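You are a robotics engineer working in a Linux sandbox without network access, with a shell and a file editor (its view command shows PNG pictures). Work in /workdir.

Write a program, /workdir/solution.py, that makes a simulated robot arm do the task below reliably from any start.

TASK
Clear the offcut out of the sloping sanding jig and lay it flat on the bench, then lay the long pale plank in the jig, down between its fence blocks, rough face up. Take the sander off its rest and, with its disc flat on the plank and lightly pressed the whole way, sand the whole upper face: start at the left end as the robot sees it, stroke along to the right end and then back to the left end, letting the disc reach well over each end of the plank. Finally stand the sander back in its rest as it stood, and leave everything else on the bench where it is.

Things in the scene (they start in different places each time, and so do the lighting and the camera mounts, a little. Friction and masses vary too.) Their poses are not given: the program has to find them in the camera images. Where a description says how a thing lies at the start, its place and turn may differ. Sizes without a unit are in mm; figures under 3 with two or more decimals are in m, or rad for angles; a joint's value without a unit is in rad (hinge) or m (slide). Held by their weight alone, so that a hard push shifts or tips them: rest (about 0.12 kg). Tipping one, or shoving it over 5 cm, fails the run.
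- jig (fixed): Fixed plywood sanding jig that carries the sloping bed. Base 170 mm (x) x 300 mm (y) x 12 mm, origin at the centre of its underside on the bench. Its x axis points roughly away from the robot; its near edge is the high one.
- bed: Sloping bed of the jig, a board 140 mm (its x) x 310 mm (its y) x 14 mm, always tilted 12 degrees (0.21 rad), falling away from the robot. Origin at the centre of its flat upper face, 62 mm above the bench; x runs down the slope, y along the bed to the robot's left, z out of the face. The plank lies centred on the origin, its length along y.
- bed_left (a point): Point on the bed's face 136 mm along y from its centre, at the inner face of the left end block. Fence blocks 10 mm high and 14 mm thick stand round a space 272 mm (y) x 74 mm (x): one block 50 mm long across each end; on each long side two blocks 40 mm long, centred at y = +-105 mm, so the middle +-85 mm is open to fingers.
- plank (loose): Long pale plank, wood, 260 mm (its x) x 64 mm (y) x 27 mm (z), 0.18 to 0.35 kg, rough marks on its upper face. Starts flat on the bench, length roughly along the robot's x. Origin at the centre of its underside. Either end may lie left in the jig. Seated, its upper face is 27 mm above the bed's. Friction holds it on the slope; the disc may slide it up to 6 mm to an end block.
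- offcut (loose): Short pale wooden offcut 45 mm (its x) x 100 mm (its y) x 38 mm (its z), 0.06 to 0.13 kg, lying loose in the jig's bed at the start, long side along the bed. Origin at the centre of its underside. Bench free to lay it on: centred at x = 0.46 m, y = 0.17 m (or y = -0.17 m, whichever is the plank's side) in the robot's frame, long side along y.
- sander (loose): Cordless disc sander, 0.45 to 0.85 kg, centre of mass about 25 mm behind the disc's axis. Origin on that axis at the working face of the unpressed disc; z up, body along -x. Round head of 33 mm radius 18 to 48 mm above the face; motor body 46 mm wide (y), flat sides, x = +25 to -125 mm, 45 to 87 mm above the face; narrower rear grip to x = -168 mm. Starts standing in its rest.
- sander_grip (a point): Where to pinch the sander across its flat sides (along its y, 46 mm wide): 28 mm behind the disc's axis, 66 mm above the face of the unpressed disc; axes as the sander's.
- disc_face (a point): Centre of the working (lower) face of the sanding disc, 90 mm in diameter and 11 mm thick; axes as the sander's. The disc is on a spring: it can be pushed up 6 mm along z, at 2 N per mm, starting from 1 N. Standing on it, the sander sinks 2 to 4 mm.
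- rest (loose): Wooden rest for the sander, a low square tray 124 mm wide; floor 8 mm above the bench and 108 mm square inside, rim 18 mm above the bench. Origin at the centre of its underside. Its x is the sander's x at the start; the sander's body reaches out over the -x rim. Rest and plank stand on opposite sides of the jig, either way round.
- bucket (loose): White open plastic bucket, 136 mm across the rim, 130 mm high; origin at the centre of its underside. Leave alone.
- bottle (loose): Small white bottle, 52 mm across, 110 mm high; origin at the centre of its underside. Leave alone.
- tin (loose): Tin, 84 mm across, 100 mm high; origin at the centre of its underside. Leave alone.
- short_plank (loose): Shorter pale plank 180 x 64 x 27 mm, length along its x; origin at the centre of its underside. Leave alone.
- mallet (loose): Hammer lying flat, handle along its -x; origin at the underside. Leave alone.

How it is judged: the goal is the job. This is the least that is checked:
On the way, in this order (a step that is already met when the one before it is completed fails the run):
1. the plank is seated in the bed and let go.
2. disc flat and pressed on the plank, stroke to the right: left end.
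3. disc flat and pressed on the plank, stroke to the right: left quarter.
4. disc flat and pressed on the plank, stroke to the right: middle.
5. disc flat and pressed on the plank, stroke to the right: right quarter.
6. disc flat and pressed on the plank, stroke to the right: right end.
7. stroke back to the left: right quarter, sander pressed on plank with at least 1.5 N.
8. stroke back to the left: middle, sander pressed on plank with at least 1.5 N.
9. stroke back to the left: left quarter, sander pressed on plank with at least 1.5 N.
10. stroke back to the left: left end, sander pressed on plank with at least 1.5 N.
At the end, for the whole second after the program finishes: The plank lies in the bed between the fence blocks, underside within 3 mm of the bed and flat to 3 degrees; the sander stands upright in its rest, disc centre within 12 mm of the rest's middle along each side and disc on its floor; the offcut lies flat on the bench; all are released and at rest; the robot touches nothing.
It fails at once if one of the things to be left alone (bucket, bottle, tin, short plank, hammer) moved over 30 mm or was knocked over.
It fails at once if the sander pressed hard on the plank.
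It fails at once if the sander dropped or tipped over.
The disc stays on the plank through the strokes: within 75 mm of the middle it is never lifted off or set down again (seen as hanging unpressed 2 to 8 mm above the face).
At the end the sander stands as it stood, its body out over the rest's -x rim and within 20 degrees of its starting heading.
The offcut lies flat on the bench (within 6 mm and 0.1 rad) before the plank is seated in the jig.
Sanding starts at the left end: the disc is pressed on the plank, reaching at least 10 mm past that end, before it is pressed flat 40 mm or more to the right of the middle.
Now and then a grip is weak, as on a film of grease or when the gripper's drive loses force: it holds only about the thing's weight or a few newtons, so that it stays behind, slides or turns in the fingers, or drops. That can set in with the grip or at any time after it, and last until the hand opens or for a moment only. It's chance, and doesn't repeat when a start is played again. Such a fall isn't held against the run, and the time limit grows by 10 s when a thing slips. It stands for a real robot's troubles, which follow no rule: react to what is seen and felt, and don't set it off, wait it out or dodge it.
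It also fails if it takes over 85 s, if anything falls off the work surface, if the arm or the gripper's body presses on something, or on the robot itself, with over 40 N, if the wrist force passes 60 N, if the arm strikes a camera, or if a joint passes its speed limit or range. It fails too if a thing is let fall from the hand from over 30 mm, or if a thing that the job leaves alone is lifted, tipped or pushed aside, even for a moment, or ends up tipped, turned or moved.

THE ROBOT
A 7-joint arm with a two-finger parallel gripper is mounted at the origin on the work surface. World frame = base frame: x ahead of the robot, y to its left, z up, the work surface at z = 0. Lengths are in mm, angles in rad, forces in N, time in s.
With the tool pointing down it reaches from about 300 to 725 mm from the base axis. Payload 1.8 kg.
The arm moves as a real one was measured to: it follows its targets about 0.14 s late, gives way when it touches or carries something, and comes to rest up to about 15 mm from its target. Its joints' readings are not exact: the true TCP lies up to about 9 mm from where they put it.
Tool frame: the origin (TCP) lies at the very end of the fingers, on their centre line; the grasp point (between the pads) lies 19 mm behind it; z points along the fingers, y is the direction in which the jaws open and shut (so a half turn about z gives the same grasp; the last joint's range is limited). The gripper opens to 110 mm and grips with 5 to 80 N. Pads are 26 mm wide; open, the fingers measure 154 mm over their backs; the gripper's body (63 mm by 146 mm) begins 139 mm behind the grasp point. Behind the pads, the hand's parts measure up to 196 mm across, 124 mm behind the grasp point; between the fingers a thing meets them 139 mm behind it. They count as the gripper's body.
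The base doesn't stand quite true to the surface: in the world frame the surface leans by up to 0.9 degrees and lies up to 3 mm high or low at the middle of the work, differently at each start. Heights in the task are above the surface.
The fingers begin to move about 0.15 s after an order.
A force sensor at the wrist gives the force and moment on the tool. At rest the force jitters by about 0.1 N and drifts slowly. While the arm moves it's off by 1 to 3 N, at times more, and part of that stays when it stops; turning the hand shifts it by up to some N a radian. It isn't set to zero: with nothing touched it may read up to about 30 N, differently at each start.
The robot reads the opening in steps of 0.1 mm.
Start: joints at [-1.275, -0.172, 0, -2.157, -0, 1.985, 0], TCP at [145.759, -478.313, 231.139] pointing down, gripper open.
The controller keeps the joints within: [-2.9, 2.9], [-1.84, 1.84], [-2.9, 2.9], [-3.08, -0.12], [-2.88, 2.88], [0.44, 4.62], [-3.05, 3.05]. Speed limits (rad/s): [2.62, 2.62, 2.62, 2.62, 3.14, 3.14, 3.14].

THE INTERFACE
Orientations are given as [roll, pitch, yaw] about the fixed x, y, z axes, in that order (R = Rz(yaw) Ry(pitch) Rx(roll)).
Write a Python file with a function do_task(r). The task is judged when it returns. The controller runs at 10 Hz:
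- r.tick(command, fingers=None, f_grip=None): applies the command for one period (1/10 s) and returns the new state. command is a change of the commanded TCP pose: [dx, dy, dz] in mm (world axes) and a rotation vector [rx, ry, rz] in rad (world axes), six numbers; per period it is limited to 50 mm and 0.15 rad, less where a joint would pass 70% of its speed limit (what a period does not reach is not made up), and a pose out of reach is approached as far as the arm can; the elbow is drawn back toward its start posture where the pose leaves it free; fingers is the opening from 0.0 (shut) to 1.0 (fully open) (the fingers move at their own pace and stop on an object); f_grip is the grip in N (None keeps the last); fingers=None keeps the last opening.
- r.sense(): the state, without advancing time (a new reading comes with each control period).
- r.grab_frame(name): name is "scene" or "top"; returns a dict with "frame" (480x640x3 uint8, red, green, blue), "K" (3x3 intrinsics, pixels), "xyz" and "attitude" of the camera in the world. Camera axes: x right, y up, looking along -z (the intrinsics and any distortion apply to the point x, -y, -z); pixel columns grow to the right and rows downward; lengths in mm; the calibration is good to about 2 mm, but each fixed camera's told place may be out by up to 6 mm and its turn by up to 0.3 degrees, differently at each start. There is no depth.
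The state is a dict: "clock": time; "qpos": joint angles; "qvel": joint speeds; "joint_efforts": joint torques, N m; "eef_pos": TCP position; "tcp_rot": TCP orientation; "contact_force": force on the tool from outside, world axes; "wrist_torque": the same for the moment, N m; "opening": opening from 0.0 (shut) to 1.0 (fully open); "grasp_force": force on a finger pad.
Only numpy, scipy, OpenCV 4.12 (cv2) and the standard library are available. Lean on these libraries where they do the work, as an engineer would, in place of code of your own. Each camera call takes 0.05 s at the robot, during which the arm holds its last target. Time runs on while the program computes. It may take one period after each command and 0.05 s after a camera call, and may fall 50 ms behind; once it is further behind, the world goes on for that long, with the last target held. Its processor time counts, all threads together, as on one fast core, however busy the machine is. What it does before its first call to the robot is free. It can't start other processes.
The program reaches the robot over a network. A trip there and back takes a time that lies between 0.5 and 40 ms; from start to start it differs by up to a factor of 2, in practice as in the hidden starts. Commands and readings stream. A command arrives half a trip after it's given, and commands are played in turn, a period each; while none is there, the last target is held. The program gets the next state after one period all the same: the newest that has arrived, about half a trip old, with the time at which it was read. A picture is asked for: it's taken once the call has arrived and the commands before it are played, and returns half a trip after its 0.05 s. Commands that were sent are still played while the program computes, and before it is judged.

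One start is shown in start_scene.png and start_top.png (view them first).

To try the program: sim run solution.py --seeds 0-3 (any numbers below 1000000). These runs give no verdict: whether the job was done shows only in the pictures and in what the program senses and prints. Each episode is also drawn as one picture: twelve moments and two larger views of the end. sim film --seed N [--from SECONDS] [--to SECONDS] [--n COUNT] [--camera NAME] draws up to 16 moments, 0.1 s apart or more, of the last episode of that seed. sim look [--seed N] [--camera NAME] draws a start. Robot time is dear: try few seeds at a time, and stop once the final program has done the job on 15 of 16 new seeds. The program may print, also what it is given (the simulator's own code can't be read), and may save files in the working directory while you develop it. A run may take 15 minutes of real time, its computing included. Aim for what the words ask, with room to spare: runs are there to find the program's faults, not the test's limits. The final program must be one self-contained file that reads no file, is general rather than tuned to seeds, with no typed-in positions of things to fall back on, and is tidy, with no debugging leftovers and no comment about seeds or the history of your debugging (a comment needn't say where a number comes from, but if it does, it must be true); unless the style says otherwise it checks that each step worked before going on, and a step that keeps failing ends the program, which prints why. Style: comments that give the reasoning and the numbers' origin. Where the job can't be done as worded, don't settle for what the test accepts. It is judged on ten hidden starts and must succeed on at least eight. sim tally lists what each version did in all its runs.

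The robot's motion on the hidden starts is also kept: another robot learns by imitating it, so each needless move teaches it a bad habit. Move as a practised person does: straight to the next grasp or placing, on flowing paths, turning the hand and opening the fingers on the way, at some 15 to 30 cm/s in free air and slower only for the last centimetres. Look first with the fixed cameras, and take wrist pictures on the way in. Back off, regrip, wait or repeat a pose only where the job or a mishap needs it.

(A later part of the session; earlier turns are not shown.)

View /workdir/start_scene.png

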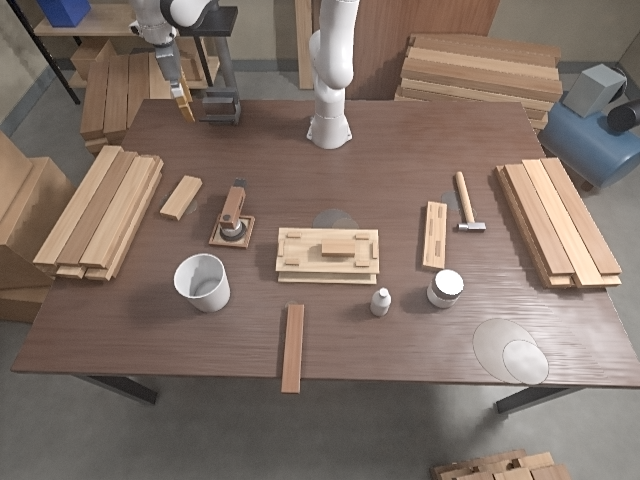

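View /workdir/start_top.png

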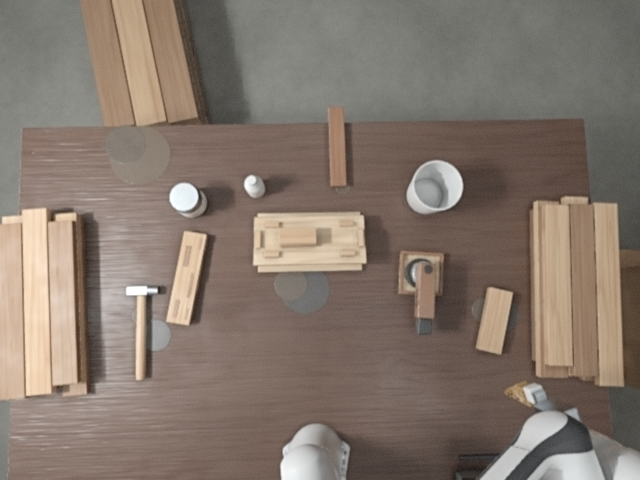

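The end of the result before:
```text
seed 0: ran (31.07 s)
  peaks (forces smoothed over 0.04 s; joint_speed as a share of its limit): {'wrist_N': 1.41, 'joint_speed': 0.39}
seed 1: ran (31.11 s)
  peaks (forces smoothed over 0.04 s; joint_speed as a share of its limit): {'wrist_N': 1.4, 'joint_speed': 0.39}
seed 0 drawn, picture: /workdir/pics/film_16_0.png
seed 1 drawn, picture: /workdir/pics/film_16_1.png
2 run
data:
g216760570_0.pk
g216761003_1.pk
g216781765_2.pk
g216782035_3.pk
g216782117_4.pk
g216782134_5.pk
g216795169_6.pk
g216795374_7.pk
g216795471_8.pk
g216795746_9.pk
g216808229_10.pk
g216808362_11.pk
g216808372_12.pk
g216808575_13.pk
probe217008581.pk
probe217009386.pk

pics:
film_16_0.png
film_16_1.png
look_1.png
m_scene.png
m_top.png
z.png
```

```bash
cd /workdir; python -c "import matplotlib; print(matplotlib.__version__)"; cat > dev/an.py <<'E'
import pickle,glob,cv2,numpy as np
from scipy.spatial.transform import Rotation as Ro
np.set_printoptions(precision=1,suppress=True,linewidth=170)
fs=sorted(glob.glob('data/probe*'))
log,fr=pickle.load(open(fs[0],'rb'))
for i,(p,R,s) in enumerate(log):
  if i%2==0: print('%.2f'%s['clock'],p,s['eef_pos']-p,np.degrees((Ro.from_euler('xyz',s['tcp_rot'])*Ro.from_matrix(R).inv()).as_rotvec()),s['contact_force'],s['wrist_torque']*10,'%.2f'%s['opening'])
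def proj(c,P):
    R=Ro.from_euler('xyz',c['attitude']).as_matrix(); q=(P-c['xyz'])@R*[1,-1,-1]; return (c['K']@q)[:2]/q[2]
log,fr1=pickle.load(open(fs[1],'rb'))
for p,R,s in log[25::1][:0]: pass
rows=[]
for k in (1,2):
  row=[]
  for j in (0,1,4,5,9,10):
    f=fr[j]; c=f[k]; u=proj(c,f[0]['eef_pos']); 
    M=np.array([[4,0,200-4*u[0]],[0,4,(300 if k==2 else 200)-4*u[1]]]); im=cv2.warpAffine(c['frame'][...,::-1],M,(400,400),flags=cv2.INTER_CUBIC); cv2.circle(im,(200,300 if k==2 else 200),2,(0,0,255),-1); row.append(im)
  rows+= [np.hstack(row[:3]),np.hstack(row[3:])]
cv2.imwrite('pics/z.png',np.vstack(rows))
E
python dev/an.py
```

View /workdir/pics/z.png

View /workdir/pics/film_16_0.png

```text
0.09 [ 146.1 -477.9  231.2] [-0.3 -0.3  0. ] [-0. -0.  0.] [ 2.3  4.5 -7.5] [ 1.5 -0.1  0.4] 1.00
0.29 [ 153.8 -470.8  230.4] [-7.4 -7.1  0.7] [0.  0.  0.5] [ 2.2  3.9 -7.7] [1.2 0.5 0.4] 0.82
0.49 [ 177.2 -449.4  228. ] [-21.7 -22.4  -0.1] [0.3 0.3 1.6] [ 1.6  4.2 -7.2] [0.4 1.2 0.5] 0.80
0.69 [ 217.3 -412.8  223.9] [-33.  -36.9  -1.5] [0.9 0.7 2.5] [ 0.1  4.2 -7.8] [-0.   0.9  0.4] 0.80
0.89 [ 269.5 -365.   218.5] [-37.1 -44.2   0.2] [1.1 0.8 3.2] [ 1.1  2.5 -9.2] [0.3 0.  0.5] 0.80
1.09 [ 326.2 -313.2  212.7] [-37.2 -43.6   2.1] [0.9 0.8 3.5] [ 2.   4.6 -7.5] [ 1.1 -0.6  0.3] 0.80
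1.29 [ 378.4 -265.4  207.4] [-34.3 -36.9   2.3] [0.4 0.8 3.4] [ 1.4  4.  -8. ] [ 1.8 -1.3  0.4] 0.80
1.49 [ 418.5 -228.8  203.2] [-31.2 -25.7   3.8] [-0.5  0.7  2.9] [ 3.8  6.1 -7.1] [ 2.8 -1.7  0.4] 0.80
1.69 [ 441.9 -207.4  200.8] [-25.2 -11.9   1.9] [-1.   0.5  2.1] [ 3.1  5.  -8.5] [ 3.4 -1.1  0.5] 0.80
1.89 [ 449.6 -200.3  200. ] [-13.6  -0.4  -0. ] [-0.5  0.2  1.3] [ 4.   5.1 -7.5] [ 2.7 -1.2  0.4] 0.80
2.09 [ 450. -200.  200.] [-6.3  4.8 -1.6] [0.1 0.  0.8] [ 2.9  4.7 -8. ] [ 2.  -0.9  0.5] 0.80
2.29 [ 450. -200.  200.] [-5.6  4.4 -1.7] [ 0.5 -0.1  0.6] [ 2.4  4.8 -7.8] [ 1.5 -0.3  0.5] 0.80
2.49 [ 450. -200.  200.] [-5.6  4.2 -1.2] [ 0.5 -0.2  0.6] [ 2.4  4.4 -8. ] [ 1.4 -0.3  0.5] 0.80
2.69 [ 450. -200.  200.] [-5.4  4.7 -1. ] [ 0.6 -0.2  0.6] [ 2.6  4.6 -7.9] [ 1.5 -0.4  0.4] 0.80
3.02 [ 450.2 -199.8  200. ] [-5.7  4.8 -1.3] [ 0.6 -0.2  0.6] [ 2.7  4.5 -7.7] [ 1.5 -0.3  0.5] 0.80
3.23 [ 453.7 -194.7  198.9] [-8.8  0.4 -0.5] [ 0.6 -0.4  0.6] [ 2.5  3.7 -7.6] [ 1.1 -0.1  0.5] 0.80
3.42 [ 464.5 -179.3  195.9] [-14.5  -8.4   1.5] [ 0.5 -1.1  0.5] [ 1.7  3.9 -7.2] [0.8 0.1 0.4] 0.80
3.62 [ 482.9 -153.   190.6] [-19.9 -18.    3.4] [ 0.3 -2.1  0.4] [ 1.5  3.4 -9.1] [ 0.8 -0.3  0.5] 0.80
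3.83 [ 507.  -118.6  183.7] [-25.4 -23.8   5. ] [ 0.3 -2.5  0.4] [ 3.7  3.7 -7.3] [ 1.2 -1.1  0.5] 0.80
4.03 [533.  -81.4 176.3] [-27.8 -24.6   5.9] [ 0.3 -2.7  0.5] [ 1.7  5.5 -7.4] [ 1.6 -2.4  0.4] 0.80
4.22 [557.1 -47.  169.4] [-26.7 -21.5   5.5] [ 0.4 -2.5  0.6] [ 2.9  3.1 -7.1] [ 2.  -3.7  0.2] 0.80
4.42 [575.5 -20.7 164.1] [-22.  -14.6   3.3] [ 0.7 -2.   0.7] [ 1.7  4.6 -8.2] [ 2.  -4.9  0.1] 0.80
4.62 [586.3  -5.3 161.1] [-14.7  -4.8  -0.1] [ 1.  -1.4  0.7] [ 3.9  4.3 -8. ] [ 2.4 -5.7 -0.2] 0.80
4.83 [589.8  -0.2 160. ] [-7.1  2.4 -3.3] [ 1.2 -0.7  0.7] [ 3.1  4.9 -8.5] [ 2.1 -6.1 -0.1] 0.80
5.03 [590.   0. 160.] [-2.7  3.2 -4.5] [ 1.  -0.5  0.7] [ 2.8  4.6 -8.2] [ 1.8 -6.   0.1] 0.80
5.22 [590.   0. 160.] [-1.7  0.4 -3.9] [ 0.5 -0.4  0.5] [ 2.9  4.1 -7.7] [ 1.7 -5.7  0.1] 0.80
5.42 [590.   0. 160.] [-1.2 -1.4 -4.1] [ 0.1 -0.4  0.5] [ 2.4  4.6 -8. ] [ 1.9 -5.8  0.1] 0.80
5.62 [590.   0. 160.] [-1.  -2.8 -4.5] [-0.3 -0.4  0.4] [ 2.3  4.9 -7.7] [ 2.1 -5.7  0.1] 0.80
5.96 [590.    0.1 160. ] [-0.7 -4.2 -4.8] [-0.7 -0.4  0.4] [ 2.6  4.8 -8. ] [ 2.4 -5.7  0.1] 0.80
6.16 [590.    3.2 160. ] [-0.6 -6.7 -5. ] [-0.7 -0.4  0.2] [ 2.5  4.5 -7.8] [ 2.1 -5.8  0.2] 0.80
6.36 [590.   12.4 160. ] [ -0.5 -11.7  -5.1] [-0.6 -0.4  0.4] [ 2.6  4.  -8. ] [ 1.8 -5.8  0.2] 0.80
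6.56 [590.   28.2 160. ] [ -0.5 -16.7  -5. ] [-0.4 -0.4  0.9] [ 1.3  2.8 -8.1] [ 1.7 -5.8  0.3] 0.80
6.76 [590.   48.8 160. ] [ -0.6 -19.8  -4.6] [-0.3 -0.4  1.1] [ 2.5  3.8 -7.5] [ 1.9 -5.7  0.2] 0.80
6.96 [590.   71.2 160. ] [ -1.3 -20.2  -3.7] [-0.3 -0.5  1.1] [ 2.1  4.  -7.4] [ 2.2 -5.6  0.1] 0.80
7.16 [590.   91.8 160. ] [ -2.  -18.4  -2.9] [-0.4 -0.6  1.2] [ 3.1  5.9 -6.2] [ 2.3 -5.6  0.1] 0.80
7.36 [590.  107.6 160. ] [ -2.2 -14.7  -2.9] [-0.4 -0.6  1.2] [ 3.   4.6 -7.3] [ 2.6 -5.6  0.1] 0.80
7.56 [590.  116.8 160. ] [ -2.  -10.   -3.3] [-0.4 -0.6  1.2] [ 2.9  5.1 -8.1] [ 2.7 -5.7  0. ] 0.80
7.76 [590.  119.9 160. ] [-1.6 -6.  -3.5] [-0.4 -0.6  1.2] [ 2.5  5.  -7.7] [ 2.6 -5.7  0. ] 0.80
7.96 [590. 120. 160.] [-1.2 -4.7 -3.5] [-0.4 -0.6  1.1] [ 2.6  4.5 -7.8] [ 2.4 -5.7  0.1] 0.80
8.16 [590. 120. 160.] [-0.9 -5.3 -3.5] [-0.4 -0.6  0.9] [ 2.5  4.4 -7.8] [ 2.2 -5.7  0.2] 0.80
8.36 [590. 120. 160.] [-0.9 -5.3 -3.5] [-0.4 -0.6  0.8] [ 2.6  4.1 -7.7] [ 2.2 -5.7  0.1] 0.80
8.56 [590. 120. 160.] [-0.9 -5.1 -3.6] [-0.4 -0.6  0.7] [ 2.7  4.5 -7.6] [ 2.3 -5.7  0.1] 0.80
8.89 [590. 120. 160.] [-0.8 -5.  -3.7] [-0.5 -0.6  0.6] [ 2.5  4.4 -7.7] [ 2.3 -5.7  0.1] 0.80
9.09 [590.  119.1 160. ] [-0.8 -4.3 -3.7] [-0.5 -0.6  0.5] [ 2.3  4.4 -7.6] [ 2.3 -5.7  0.1] 0.80
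9.29 [590.  116.1 160. ] [-0.6 -2.5 -3.8] [-0.6 -0.6  0.4] [ 2.8  4.5 -8. ] [ 2.4 -5.7  0. ] 0.80
9.49 [590.  110.3 160. ] [-0.1  0.1 -4. ] [-0.7 -0.6  0. ] [ 2.1  4.7 -7.7] [ 2.5 -5.7  0.1] 0.80
9.69 [590.  101.1 160. ] [ 0.9  3.1 -4.2] [-0.9 -0.6 -0.4] [ 3.   4.7 -7.8] [ 2.6 -5.7  0.1] 0.80
9.89 [590.   88.4 160. ] [ 2.2  6.5 -4.4] [-1.  -0.5 -0.4] [ 1.8  4.7 -8.1] [ 2.6 -5.6  0.1] 0.80
10.09 [590.   72.6 160. ] [ 3.7  9.9 -4.7] [-1.2 -0.5 -0.3] [ 3.1  4.8 -7.7] [ 2.8 -5.7  0.1] 0.80
10.29 [590.  54. 160.] [ 5.3 12.9 -4.8] [-1.3 -0.5 -0.3] [ 2.6  4.4 -7.5] [ 2.9 -5.8  0.1] 0.80
10.49 [590.   33.2 160. ] [ 6.9 14.1 -4.8] [-1.2 -0.4 -0.3] [ 3.   3.9 -7.9] [ 2.7 -5.8  0.1] 0.80
10.69 [590.   11.2 160. ] [ 8.  14.9 -4.9] [-1.1 -0.4 -0.4] [ 3.8  4.1 -6.6] [ 2.6 -5.8  0. ] 0.80
10.89 [590.  -11.2 160. ] [ 8.5 15.5 -4.8] [-1.  -0.3 -0.4] [ 3.4  4.  -7.9] [ 2.4 -5.9  0.1] 0.80
11.09 [590.  -33.2 160. ] [ 8.2 15.5 -4.8] [-0.9 -0.3 -0.5] [ 3.   3.4 -8.1] [ 2.2 -5.8  0.1] 0.80
11.29 [590. -54. 160.] [ 7.2 15.  -4.7] [-0.7 -0.3 -0.5] [ 2.   4.1 -7.8] [ 2.2 -5.9  0.2] 0.80
11.49 [590.  -72.6 160. ] [ 5.7 14.2 -4.6] [-0.6 -0.3 -0.6] [ 2.4  5.  -9.5] [ 2.1 -5.9  0.1] 0.80
11.69 [590.  -88.4 160. ] [ 3.8 13.1 -4.5] [-0.4 -0.2 -0.6] [ 2.3  3.5 -7. ] [ 1.9 -5.9  0.1] 0.80
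11.89 [ 590.  -101.1  160. ] [ 1.9 11.9 -4.4] [-0.3 -0.2 -0.7] [ 3.   3.4 -8.4] [ 1.8 -5.9  0.1] 0.80
12.09 [ 590.  -110.3  160. ] [ 0.2 10.5 -4.4] [-0.1 -0.2 -0.7] [ 3.2  4.7 -8. ] [ 1.8 -5.9  0.1] 0.80
12.29 [ 590.  -116.1  160. ] [-1.   9.1 -4.3] [ 0.  -0.2 -0.8] [ 2.5  4.7 -8.1] [ 1.8 -5.8  0.1] 0.80
12.49 [ 590.  -119.1  160. ] [-1.4  7.7 -3.9] [ 0.1 -0.3 -0.8] [ 2.6  5.1 -7.8] [ 1.6 -5.9  0.2] 0.80
12.69 [ 590. -120.  160.] [-1.4  6.5 -3.6] [ 0.1 -0.3 -0.8] [ 2.5  4.5 -7.9] [ 1.7 -5.8  0. ] 0.80
12.89 [ 590. -120.  160.] [-1.4  6.  -3.5] [ 0.1 -0.3 -0.8] [ 2.7  4.6 -7.8] [ 1.8 -5.9  0.2] 0.80
13.09 [ 590. -120.  160.] [-1.4  6.  -3.5] [ 0.1 -0.3 -0.8] [ 2.7  4.8 -7.9] [ 1.9 -5.9  0.1] 0.80
13.29 [ 590. -120.  160.] [-1.5  5.8 -3.5] [ 0.1 -0.3 -0.8] [ 2.7  4.7 -7.8] [ 1.9 -5.9  0.1] 0.80
13.49 [ 590. -120.  160.] [-1.5  5.6 -3.5] [ 0.1 -0.3 -0.9] [ 2.4  4.8 -7.8] [ 1.8 -5.8  0.1] 0.80
13.82 [ 589.8 -119.7  159.9] [-1.3  5.4 -3.5] [ 0.2 -0.3 -0.9] [ 2.6  4.6 -7.7] [ 1.7 -5.9  0.1] 0.80
14.03 [ 586.3 -112.3  158.4] [ 2.4 -0.8 -2. ] [ 0.2 -0.  -0.8] [ 2.2  4.1 -7.8] [ 1.4 -5.7  0.2] 0.80
14.22 [575.5 -90.  153.8] [ 13.9 -15.7   0.5] [ 0.5  0.9 -0.1] [ 3.4  4.3 -7.5] [ 0.9 -5.9  0.3] 0.80
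14.43 [557.1 -51.8 145.9] [ 28.5 -32.6  -1.3] [0.7 1.6 0.4] [ 2.8  3.3 -8.5] [ 0.2 -6.1  0.5] 0.80
14.62 [533.   -2.  135.6] [ 37.4 -40.6   0.1] [0.5 2.2 0.6] [ 2.8  3.  -7.9] [ 0.9 -5.3  0.3] 0.80
14.82 [507.   52.  124.4] [ 38.8 -39.6   2.6] [0.1 2.5 0.9] [ 1.1  5.1 -7.2] [ 1.9 -4.1  0.3] 0.80
15.03 [482.9 101.8 114.1] [ 33.2 -33.5   2.3] [-0.3  2.4  1.2] [ 1.7  3.8 -8.8] [ 2.6 -2.7  0.3] 0.80
15.22 [464.5 140.  106.2] [ 24.  -23.9  -0.1] [-0.4  2.1  1.2] [ 2.7  6.  -8. ] [ 3.1 -1.5  0.2] 0.80
15.43 [453.7 162.3 101.6] [ 14.5 -13.4  -3. ] [-0.5  1.6  1.2] [ 3.2  5.4 -7.5] [ 3.2 -0.8  0.3] 0.80
15.62 [450.2 169.7 100.1] [ 7.6 -4.5 -5.3] [-0.6  1.1  1.2] [ 3.4  5.3 -7.8] [ 3.  -0.5  0.5] 0.80
15.82 [450. 170. 100.] [ 5.1 -1.1 -6.2] [-0.5  0.9  1.1] [ 2.6  4.7 -7.9] [ 2.5 -0.7  0.5] 0.80
16.02 [450. 170. 100.] [ 5.6 -1.7 -6.2] [-0.5  0.8  1. ] [ 2.8  4.2 -7.6] [ 2.2 -0.9  0.4] 0.80
16.23 [450. 170. 100.] [ 5.7 -2.1 -6.1] [-0.5  0.8  1. ] [ 2.8  4.6 -7.9] [ 2.3 -0.8  0.5] 0.80
16.43 [450. 170. 100.] [ 5.6 -1.8 -6.1] [-0.5  0.8  1. ] [ 2.5  4.6 -7.6] [ 2.3 -0.8  0.4] 0.80
16.76 [450.  170.2 100.1] [ 5.6 -1.8 -6.1] [-0.4  0.8  0.9] [ 2.6  4.7 -7.7] [ 2.3 -0.9  0.5] 0.80
16.96 [450.  173.5 101.3] [ 5.3 -4.2 -7.4] [-0.4  0.8 -1.3] [ 2.6  3.9 -7.9] [ 1.8 -0.9  0.5] 0.80
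17.16 [450.  183.5 105.2] [  3.5  -8.7 -10.7] [-0.5  0.8 -5.7] [ 2.4  5.2 -7. ] [ 1.8 -0.9  0.4] 0.80
17.36 [450.  200.6 111.8] [  1.5 -14.7 -14.5] [-0.4  0.4 -9.7] [ 1.6  3.4 -8.4] [ 1.6 -0.2  0.5] 0.80
17.56 [450.  222.9 120.3] [  1.7 -18.9 -15.5] [ -0.1  -0.1 -12.6] [  1.6   6.  -10.3] [ 1.7 -0.1  0.4] 0.80
17.76 [450.  247.1 129.7] [  0.5 -21.4 -12.6] [  0.   -0.3 -13.9] [ 1.   4.2 -9. ] [1.8 0.1 0.3] 0.80
17.96 [450.  269.4 138.2] [ -1.3 -21.1  -7.9] [  0.2  -0.5 -13.1] [ 0.2  7.  -5.8] [1.6 0.5 0.3] 0.80
18.16 [450.  286.5 144.8] [ -2.5 -17.   -4.9] [  0.4  -0.6 -10.5] [ 0.6  3.8 -8.6] [1.7 0.7 0.1] 0.80
18.36 [450.  296.5 148.7] [ -2.4 -10.7  -3.8] [ 0.5 -0.5 -6.8] [ 1.4  4.3 -6. ] [1.6 0.6 0.1] 0.80
18.56 [450.  299.8 149.9] [-2.  -4.7 -2.9] [ 0.5 -0.3 -3.2] [ 0.1  4.4 -6.5] [1.3 0.5 0.1] 0.80
18.76 [450. 300. 150.] [-2.  -1.4 -2.5] [ 0.5 -0.3 -1.4] [ 1.1  4.2 -7.5] [1.2 0.6 0.1] 0.80
18.96 [450. 300. 150.] [-2.1 -1.3 -2.5] [ 0.5 -0.3 -1. ] [ 1.2  4.  -7.7] [ 1.   0.5 -0.1] 0.80
19.16 [450. 300. 150.] [-1.9 -1.5 -2.5] [ 0.5 -0.3 -1. ] [ 1.1  3.9 -7.7] [ 0.9  0.4 -0.1] 0.80
19.36 [450. 300. 150.] [-1.9 -1.5 -2.5] [ 0.5 -0.3 -1. ] [ 1.   3.9 -8.1] [ 1.   0.5 -0.1] 0.80
19.69 [450.  300.  149.7] [-1.9 -1.5 -2.3] [ 0.5 -0.3 -1. ] [ 1.4  3.9 -7.8] [1.  0.4 0. ] 0.80
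19.89 [450.  300.  146.6] [-2.  -1.6  0.5] [ 0.5 -0.2 -1. ] [ 1.   3.9 -7.6] [ 1.   0.3 -0. ] 0.80
20.09 [450. 300. 145.] [-2.7 -2.  -0.2] [ 0.3 -0.  -1. ] [ 1.5  3.9 -7.8] [1.2 0.3 0. ] 0.80
20.29 [450. 300. 145.] [-3.3 -2.3 -1.9] [ 0.2  0.1 -1. ] [ 1.3  4.  -7.7] [ 1.2  0.2 -0. ] 0.80
20.49 [450. 300. 145.] [-3.3 -2.3 -2. ] [ 0.2  0.2 -1. ] [ 1.   4.  -7.8] [1.2 0.2 0. ] 0.80
20.69 [450. 300. 145.] [-3.3 -2.3 -2. ] [ 0.2  0.2 -1. ] [ 1.5  4.  -7.4] [ 1.2  0.2 -0. ] 0.80
20.89 [450. 300. 145.] [-3.3 -2.3 -2. ] [ 0.2  0.1 -1. ] [ 1.2  3.8 -7.6] [ 1.1  0.3 -0. ] 0.80
21.23 [450.  300.  143.4] [-3.2 -2.4 -0.5] [ 0.2  0.1 -1. ] [ 1.5  3.9 -7.7] [ 1.1  0.2 -0. ] 0.80
21.43 [450.  300.  140.3] [-3.5 -2.6  1.6] [ 0.2  0.2 -1. ] [ 1.5  4.4 -7.6] [ 1.3  0.1 -0. ] 0.80
21.62 [450. 300. 140.] [-4.1 -2.9 -0.4] [ 0.1  0.4 -1. ] [ 1.3  4.2 -7.7] [ 1.3  0.1 -0. ] 0.80
21.82 [450. 300. 140.] [-4.1 -2.9 -1.2] [ 0.   0.5 -1. ] [ 1.4  4.1 -7.7] [ 1.3  0.2 -0.1] 0.80
22.02 [450. 300. 140.] [-4.1 -2.9 -1.2] [ 0.   0.5 -1. ] [ 1.4  4.2 -7.6] [ 1.3  0.1 -0. ] 0.80
22.23 [450. 300. 140.] [-4.1 -2.9 -1.2] [ 0.   0.5 -1. ] [ 1.2  4.2 -7.7] [ 1.2  0.1 -0.1] 0.80
22.56 [450.3 300.  140. ] [-4.3 -2.9 -1.2] [ 0.   0.5 -1. ] [ 1.3  4.1 -7.6] [ 1.4  0.1 -0. ] 0.80
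22.76 [453.4 300.  140. ] [-7.1 -3.2 -1.2] [ 0.   0.4 -1. ] [ 0.8  4.3 -7.4] [1.3 0.2 0. ] 0.80
22.96 [455. 300. 140.] [-6.8 -4.  -1.2] [ 0.1  0.4 -1. ] [ 0.6  4.4 -7.8] [1.2 0.2 0. ] 0.80
23.16 [455. 300. 140.] [-5.3 -4.1 -1.5] [ 0.1  0.4 -1. ] [ 0.9  4.1 -7.5] [1.2 0.1 0. ] 0.80
23.36 [455. 300. 140.] [-5.2 -3.8 -1.7] [ 0.1  0.4 -0.9] [ 1.2  4.1 -7.6] [ 1.4  0.2 -0. ] 0.80
23.56 [455. 300. 140.] [-5.3 -3.7 -1.6] [ 0.1  0.4 -0.9] [ 1.2  4.1 -7.6] [ 1.3  0.1 -0. ] 0.80
23.76 [455. 300. 140.] [-5.2 -3.7 -1.6] [ 0.1  0.4 -0.9] [ 1.2  4.1 -7.7] [1.2 0.2 0. ] 0.80
24.09 [456.2 297.4 140.3] [-6.2 -1.4 -2. ] [ 0.1  0.3 -0.9] [ 0.9  4.3 -7.8] [ 1.4  0.3 -0.1] 0.76
24.29 [462.8 282.6 142.3] [-10.    9.5  -3.7] [ 0.1 -0.4 -0.8] [ 1.1  4.5 -7.9] [ 2.   0.7 -0.1] 0.43
24.49 [477.  251.1 146.5] [-14.9  24.5  -6.3] [-0.1 -1.4 -0.5] [ 0.1  4.2 -8.1] [ 2.8  0.7 -0.1] 0.42
24.69 [497.9 204.8 152.7] [-19.7  33.4  -7.4] [-0.7 -2.1 -0.3] [-0.2  5.8 -8.1] [ 2.6  0.  -0.1] 0.42
24.89 [522.5 150.  160. ] [-22.5  36.2  -6.9] [-0.9 -2.5 -0.3] [ 1.3  5.1 -8.3] [ 2.  -1.1 -0.1] 0.42
25.09 [547.1  95.2 167.3] [-23.8  34.   -5.9] [-0.9 -2.5 -0.4] [ 1.7  4.8 -8.7] [ 1.4 -2.4 -0.1] 0.42
25.29 [568.   48.9 173.5] [-22.3  27.   -4.8] [-1.  -2.2 -0.5] [ 1.7  3.2 -7.4] [ 0.9 -3.5 -0.1] 0.42
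25.49 [582.2  17.4 177.7] [-17.4  16.2  -4.1] [-1.1 -1.7 -0.5] [ 3.   4.3 -7.4] [ 0.7 -4.4 -0.1] 0.42
25.69 [588.8   2.6 179.7] [-10.3   4.4  -4. ] [-1.2 -1.  -0.5] [-0.2  3.4 -7. ] [ 0.6 -5.1 -0.1] 0.42
25.89 [590.   0. 180.] [-4.  -4.1 -4.2] [-1.3 -0.6 -0.5] [ 1.4  3.9 -7.6] [ 0.9 -5.2 -0.1] 0.42
26.09 [590.   0. 180.] [-1.9 -3.1 -4.2] [-1.2 -0.4 -0.4] [ 1.1  3.7 -7.2] [ 1.6 -5.1 -0.3] 0.42
26.29 [590.   0. 180.] [-1.7 -0.7 -3.9] [-0.9 -0.4 -0.2] [ 1.1  4.2 -7.8] [ 1.6 -4.9 -0.3] 0.42
26.49 [590.   0. 180.] [-1.6  0.  -4. ] [-0.7 -0.4 -0.2] [ 1.1  4.1 -7.3] [ 1.3 -4.9 -0.3] 0.42
26.69 [590.   0. 180.] [-1.5  0.6 -4.1] [-0.5 -0.4 -0.2] [ 1.   4.1 -7.6] [ 1.2 -4.9 -0.3] 0.42
27.02 [588.8  -2.6 179.7] [-0.3  3.9 -4. ] [-0.3 -0.3 -0.2] [ 1.   3.8 -7.6] [ 1.3 -4.9 -0.3] 0.46
27.23 [581.9 -17.4 178.3] [ 6.6 15.4 -2.6] [-0.2  0.3 -0.5] [ 1.1  4.8 -7.5] [ 2.1 -4.9 -0.5] 0.79
27.43 [567.2 -48.9 175.1] [20.1 29.7 -2.4] [-0.   1.4 -0.7] [ 1.2  5.2 -7.3] [ 2.3 -5.5 -0.5] 0.80
27.62 [545.6 -95.2 170.5] [31.9 38.5 -3.9] [-0.   2.  -0.8] [ 1.5  4.9 -6.1] [ 2.1 -5.2 -0.5] 0.80
27.82 [ 520. -150.  165.] [35.9 40.  -2. ] [ 0.   2.4 -0.9] [ 2.   4.8 -6.9] [ 1.4 -4.  -0.3] 0.80
28.02 [ 494.4 -204.8  159.5] [32.9 36.4 -0.5] [ 0.2  2.4 -1. ] [ 2.3  4.8 -6.5] [ 0.6 -2.5 -0.2] 0.80
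28.23 [ 472.8 -251.1  154.9] [25.4 28.9 -1.1] [ 0.4  2.1 -1. ] [-0.2  4.5 -7.2] [ 0.2 -1.1 -0.2] 0.80
28.43 [ 458.1 -282.6  151.7] [16.1 17.5 -2.7] [ 0.2  1.8 -1. ] [-1.1  2.6 -6.4] [-0.  -0.2 -0.1] 0.80
28.62 [ 451.2 -297.4  150.3] [ 7.8  5.4 -4.3] [-0.   1.5 -0.8] [ 0.8  3.2 -8.4] [-0.   0.2 -0.1] 0.80
28.82 [ 450. -300.  150.] [ 3.  -3.  -5.5] [-0.2  1.3 -0.7] [ 0.4  3.  -8.1] [ 0.4  0.2 -0. ] 0.80
29.02 [ 450. -300.  150.] [ 3.1 -3.3 -5.7] [-0.2  1.2 -0.6] [ 1.3  4.7 -7.3] [ 1.  -0.3 -0. ] 0.80
29.23 [ 450. -300.  150.] [ 4.2 -1.8 -5.8] [-0.1  1.2 -0.4] [ 0.9  3.6 -7.8] [ 1.1 -0.2 -0.1] 0.80
29.43 [ 450. -300.  150.] [ 4.2 -1.7 -5.8] [-0.1  1.1 -0.5] [ 1.1  4.1 -7.6] [ 0.8 -0.2 -0. ] 0.80
29.62 [ 450. -300.  150.] [ 4.2 -1.7 -5.7] [-0.   1.1 -0.5] [ 1.1  4.2 -7.9] [ 0.8 -0.2  0. ] 0.80
Traceback (most recent call last):
  File "<string>", line 1, in <module>
    import matplotlib; print(matplotlib.__version__)
    ^^^^^^^^^^^^^^^^^
ModuleNotFoundError: No module named 'matplotlib'
```

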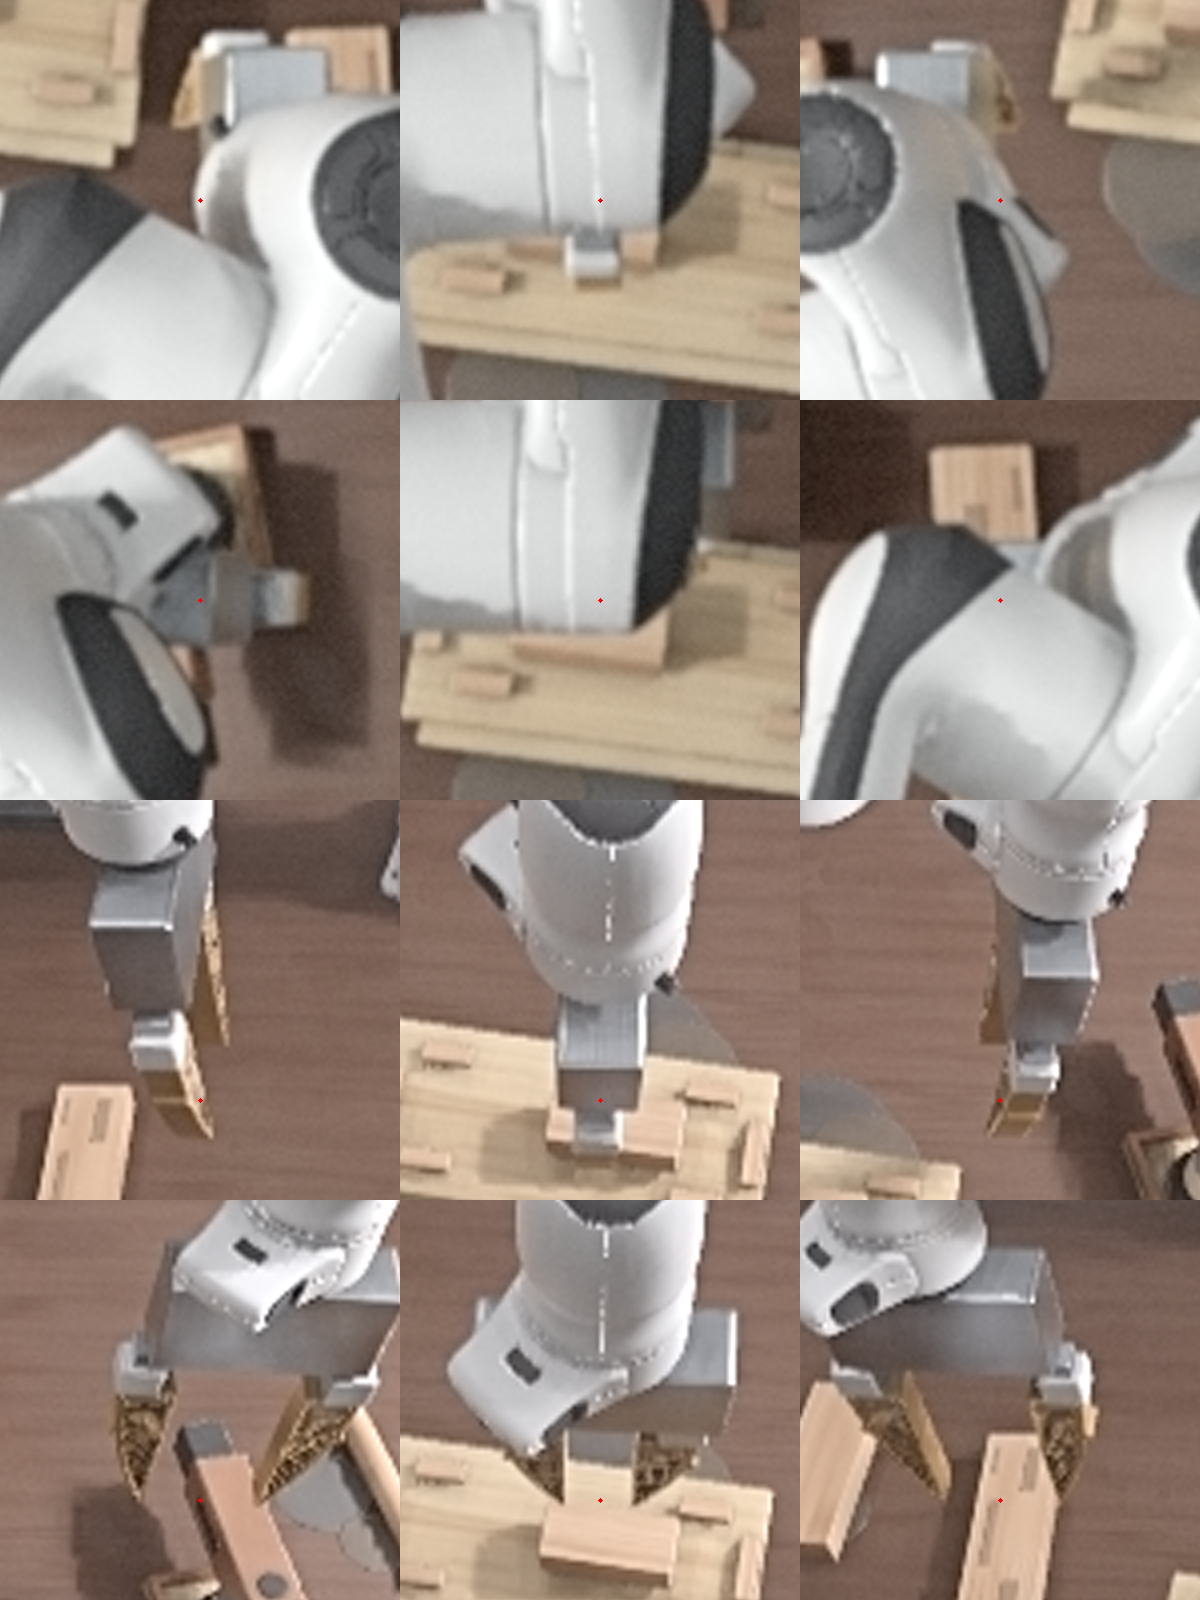

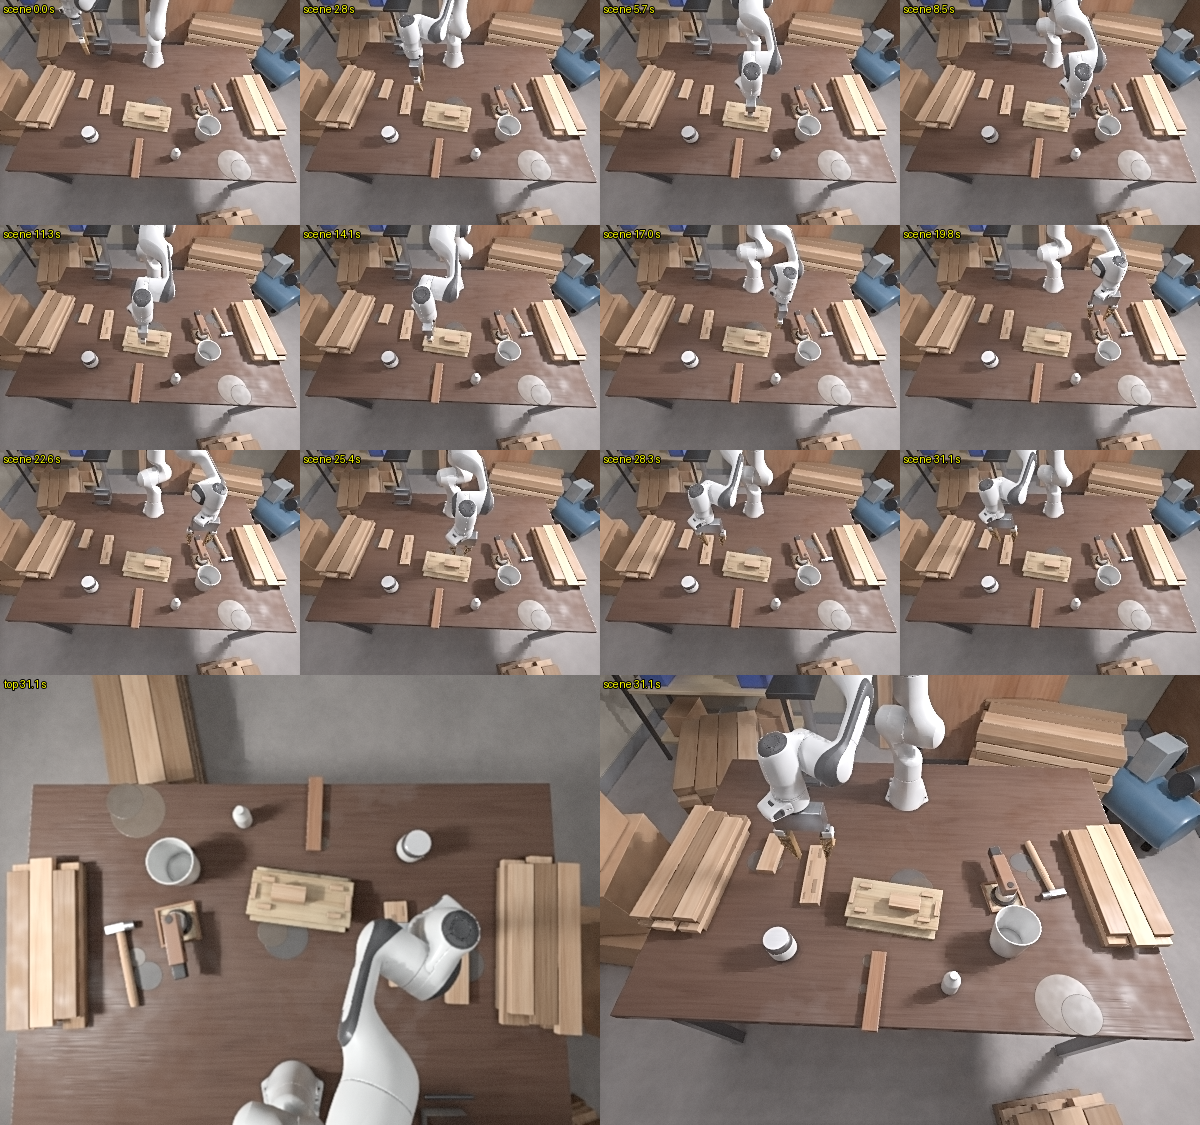

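```bash
cd /workdir; cat > dev/kin.py <<'E'
import pickle,glob,cv2,numpy as np
from scipy.spatial.transform import Rotation as Ro
np.set_printoptions(precision=2,suppress=True,linewidth=170)
DH=[(0,333,0),(0,0,-1),(0,316,1),(82.5,0,1),(-82.5,384,-1),(0,0,1),(88,0,1)]
def fk(q):
    T=np.eye(4);o=[]
    for (a,d,al),t in zip(DH,q):
        al*=np.pi/2;ca,sa,c,s=np.cos(al),np.sin(al),np.cos(t),np.sin(t)
        T=T@np.array([[c,-s,0,a],[s*ca,c*ca,-sa,-sa*d],[s*sa,c*sa,ca,ca*d],[0,0,0,1]]);o.append(T)
    return o
for f in sorted(glob.glob('data/probe*')):
    log,fr=pickle.load(open(f,'rb'))
    for i in (0,50,200):
        s=log[i][2];T=fk(s['qpos'])[-1];print(T[:3,:3].T@(s['eef_pos']-T[:3,3]),Ro.from_matrix(T[:3,:3].T@Ro.from_euler('xyz',s['tcp_rot']).as_matrix()).as_rotvec(),s['qpos'])
    P=np.array([l[0] for l in log]);Q=np.array([l[2]['qpos'] for l in log]);V=np.array([l[2]['qvel'] for l in log])
    A=[];b=[];sg=np.zeros(7)
    for i in range(4,len(log)):
        s=log[i][2];o=fk(Q[i]);J=np.array([np.r_[np.cross(T[:3,2],s['eef_pos']-T[:3,3]),T[:3,2]*300] for T in o]).T
        sg=np.clip(sg+(Q[i]-Q[i-1])/0.002,-1,1)
        Rm=Ro.from_euler('xyz',s['tcp_rot'])
        e=np.r_[s['eef_pos']-P[i],300*(Rm*Ro.from_matrix(log[i][1]).inv()).as_rotvec()]
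        d=[np.r_[P[i-k]-P[i],300*Ro.from_matrix(log[i-k][1]@log[i][1].T).as_rotvec()] for k in (1,2,3)]
        A.append(np.c_[np.array(d).T,J*sg*1e-3,J*1e-3]);b.append(e)
    A=np.array(A);b=np.array(b)
    for n in (3,10,17):
        x=np.linalg.lstsq(A[...,:n].reshape(-1,n),b.ravel(),rcond=None)[0];print(x,(b-A[...,:n]@x).std(0))
fs=sorted(glob.glob('data/g*'));D=[pickle.load(open(f,'rb')) for f in fs]
def proj(c,P):
    R=Ro.from_euler('xyz',c['attitude']).as_matrix(); q=(P-c['xyz'])@R*[1,-1,-1]; return (c['K']@q)[:2]/q[2]
rows=[]
for cam in ('top','scene'):
  row=[]
  for i,P in ((0,(400,330,50)),(2,(470,-280,50)),(5,(430,-350,50))):
    c=D[i][cam][0];im=np.mean([k['frame'] for k in D[i][cam]],0).astype(np.uint8);u=proj(c,np.array(P))
    row.append(cv2.warpAffine(im[...,::-1],np.array([[6,0,250-6*u[0]],[0,6,330-6*u[1]]]),(500,660),flags=cv2.INTER_CUBIC))
  rows.append(np.hstack(row))
cv2.imwrite('pics/z.png',np.vstack(rows))
rows=[]
for i in (0,4,6,10):
  for cam,sl in (('top',np.s_[130:380,100:540]),('scene',np.s_[130:330,100:540])):
    f=cv2.GaussianBlur(D[i][cam][0]['frame'].astype(np.float32),(0,0),.7)[sl];R,G,B=f.transpose(2,0,1)
    rows.append(np.hstack([(G-B)*4,(G-B)/(R+10)*900,(R-G)/(R+10)*700]))
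cv2.imwrite('pics/c.png',np.clip(np.vstack(rows),0,255).astype(np.uint8))
E
python dev/kin.py
```

View /workdir/pics/z.png

View /workdir/pics/c.png

```text
[  0.   -0.  348.3] [ 0. -0.  0.] [-1.28 -0.17  0.   -2.16  0.    1.99  0.  ]
[ -0.   -0.  348.3] [ 0. -0. -0.] [-0.23  0.37  0.27 -1.64 -0.09  1.79  1.62]
[ -0.   -0.  348.3] [ 0. -0.  0.] [ 0.51  0.02  0.07 -2.17  0.    2.19  0.6 ]
[ 1.17 -0.15  0.25] [5.29 4.06 2.04 2.84 2.86 4.12]
[  0.19   0.9   -0.14  -1.07  -7.49   1.17 -12.18  -3.5   -7.49 -13.91] [4.34 3.05 2.84 2.58 2.67 1.62]
[  0.69   0.27   0.12  -1.31 -13.21   1.76 -14.48  -4.26  -5.74 -13.77  10.57  10.07  -9.48   2.27   1.21   6.77   0.45] [4.18 3.1  2.23 2.4  2.49 1.49]
[  0.   -0.  348.3] [ 0. -0. -0.] [-1.27 -0.17  0.   -2.16  0.    1.99 -0.  ]
[ -0.   -0.  348.3] [-0. -0.  0.] [-0.23  0.37  0.27 -1.64 -0.09  1.79  1.62]
[ -0.   -0.  348.3] [ 0. -0.  0.] [ 0.51  0.02  0.07 -2.17  0.    2.19  0.6 ]
[ 1.18 -0.15  0.25] [5.29 4.06 2.04 2.84 2.86 4.12]
[  0.2    0.89  -0.14  -1.07  -7.49   1.17 -12.17  -3.5   -7.49 -13.91] [4.34 3.05 2.84 2.58 2.67 1.62]
[  0.69   0.27   0.12  -1.31 -13.21   1.76 -14.47  -4.26  -5.74 -13.76  10.56  10.07  -9.46   2.27   1.21   6.76   0.46] [4.19 3.1  2.23 2.4  2.49 1.49]
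```

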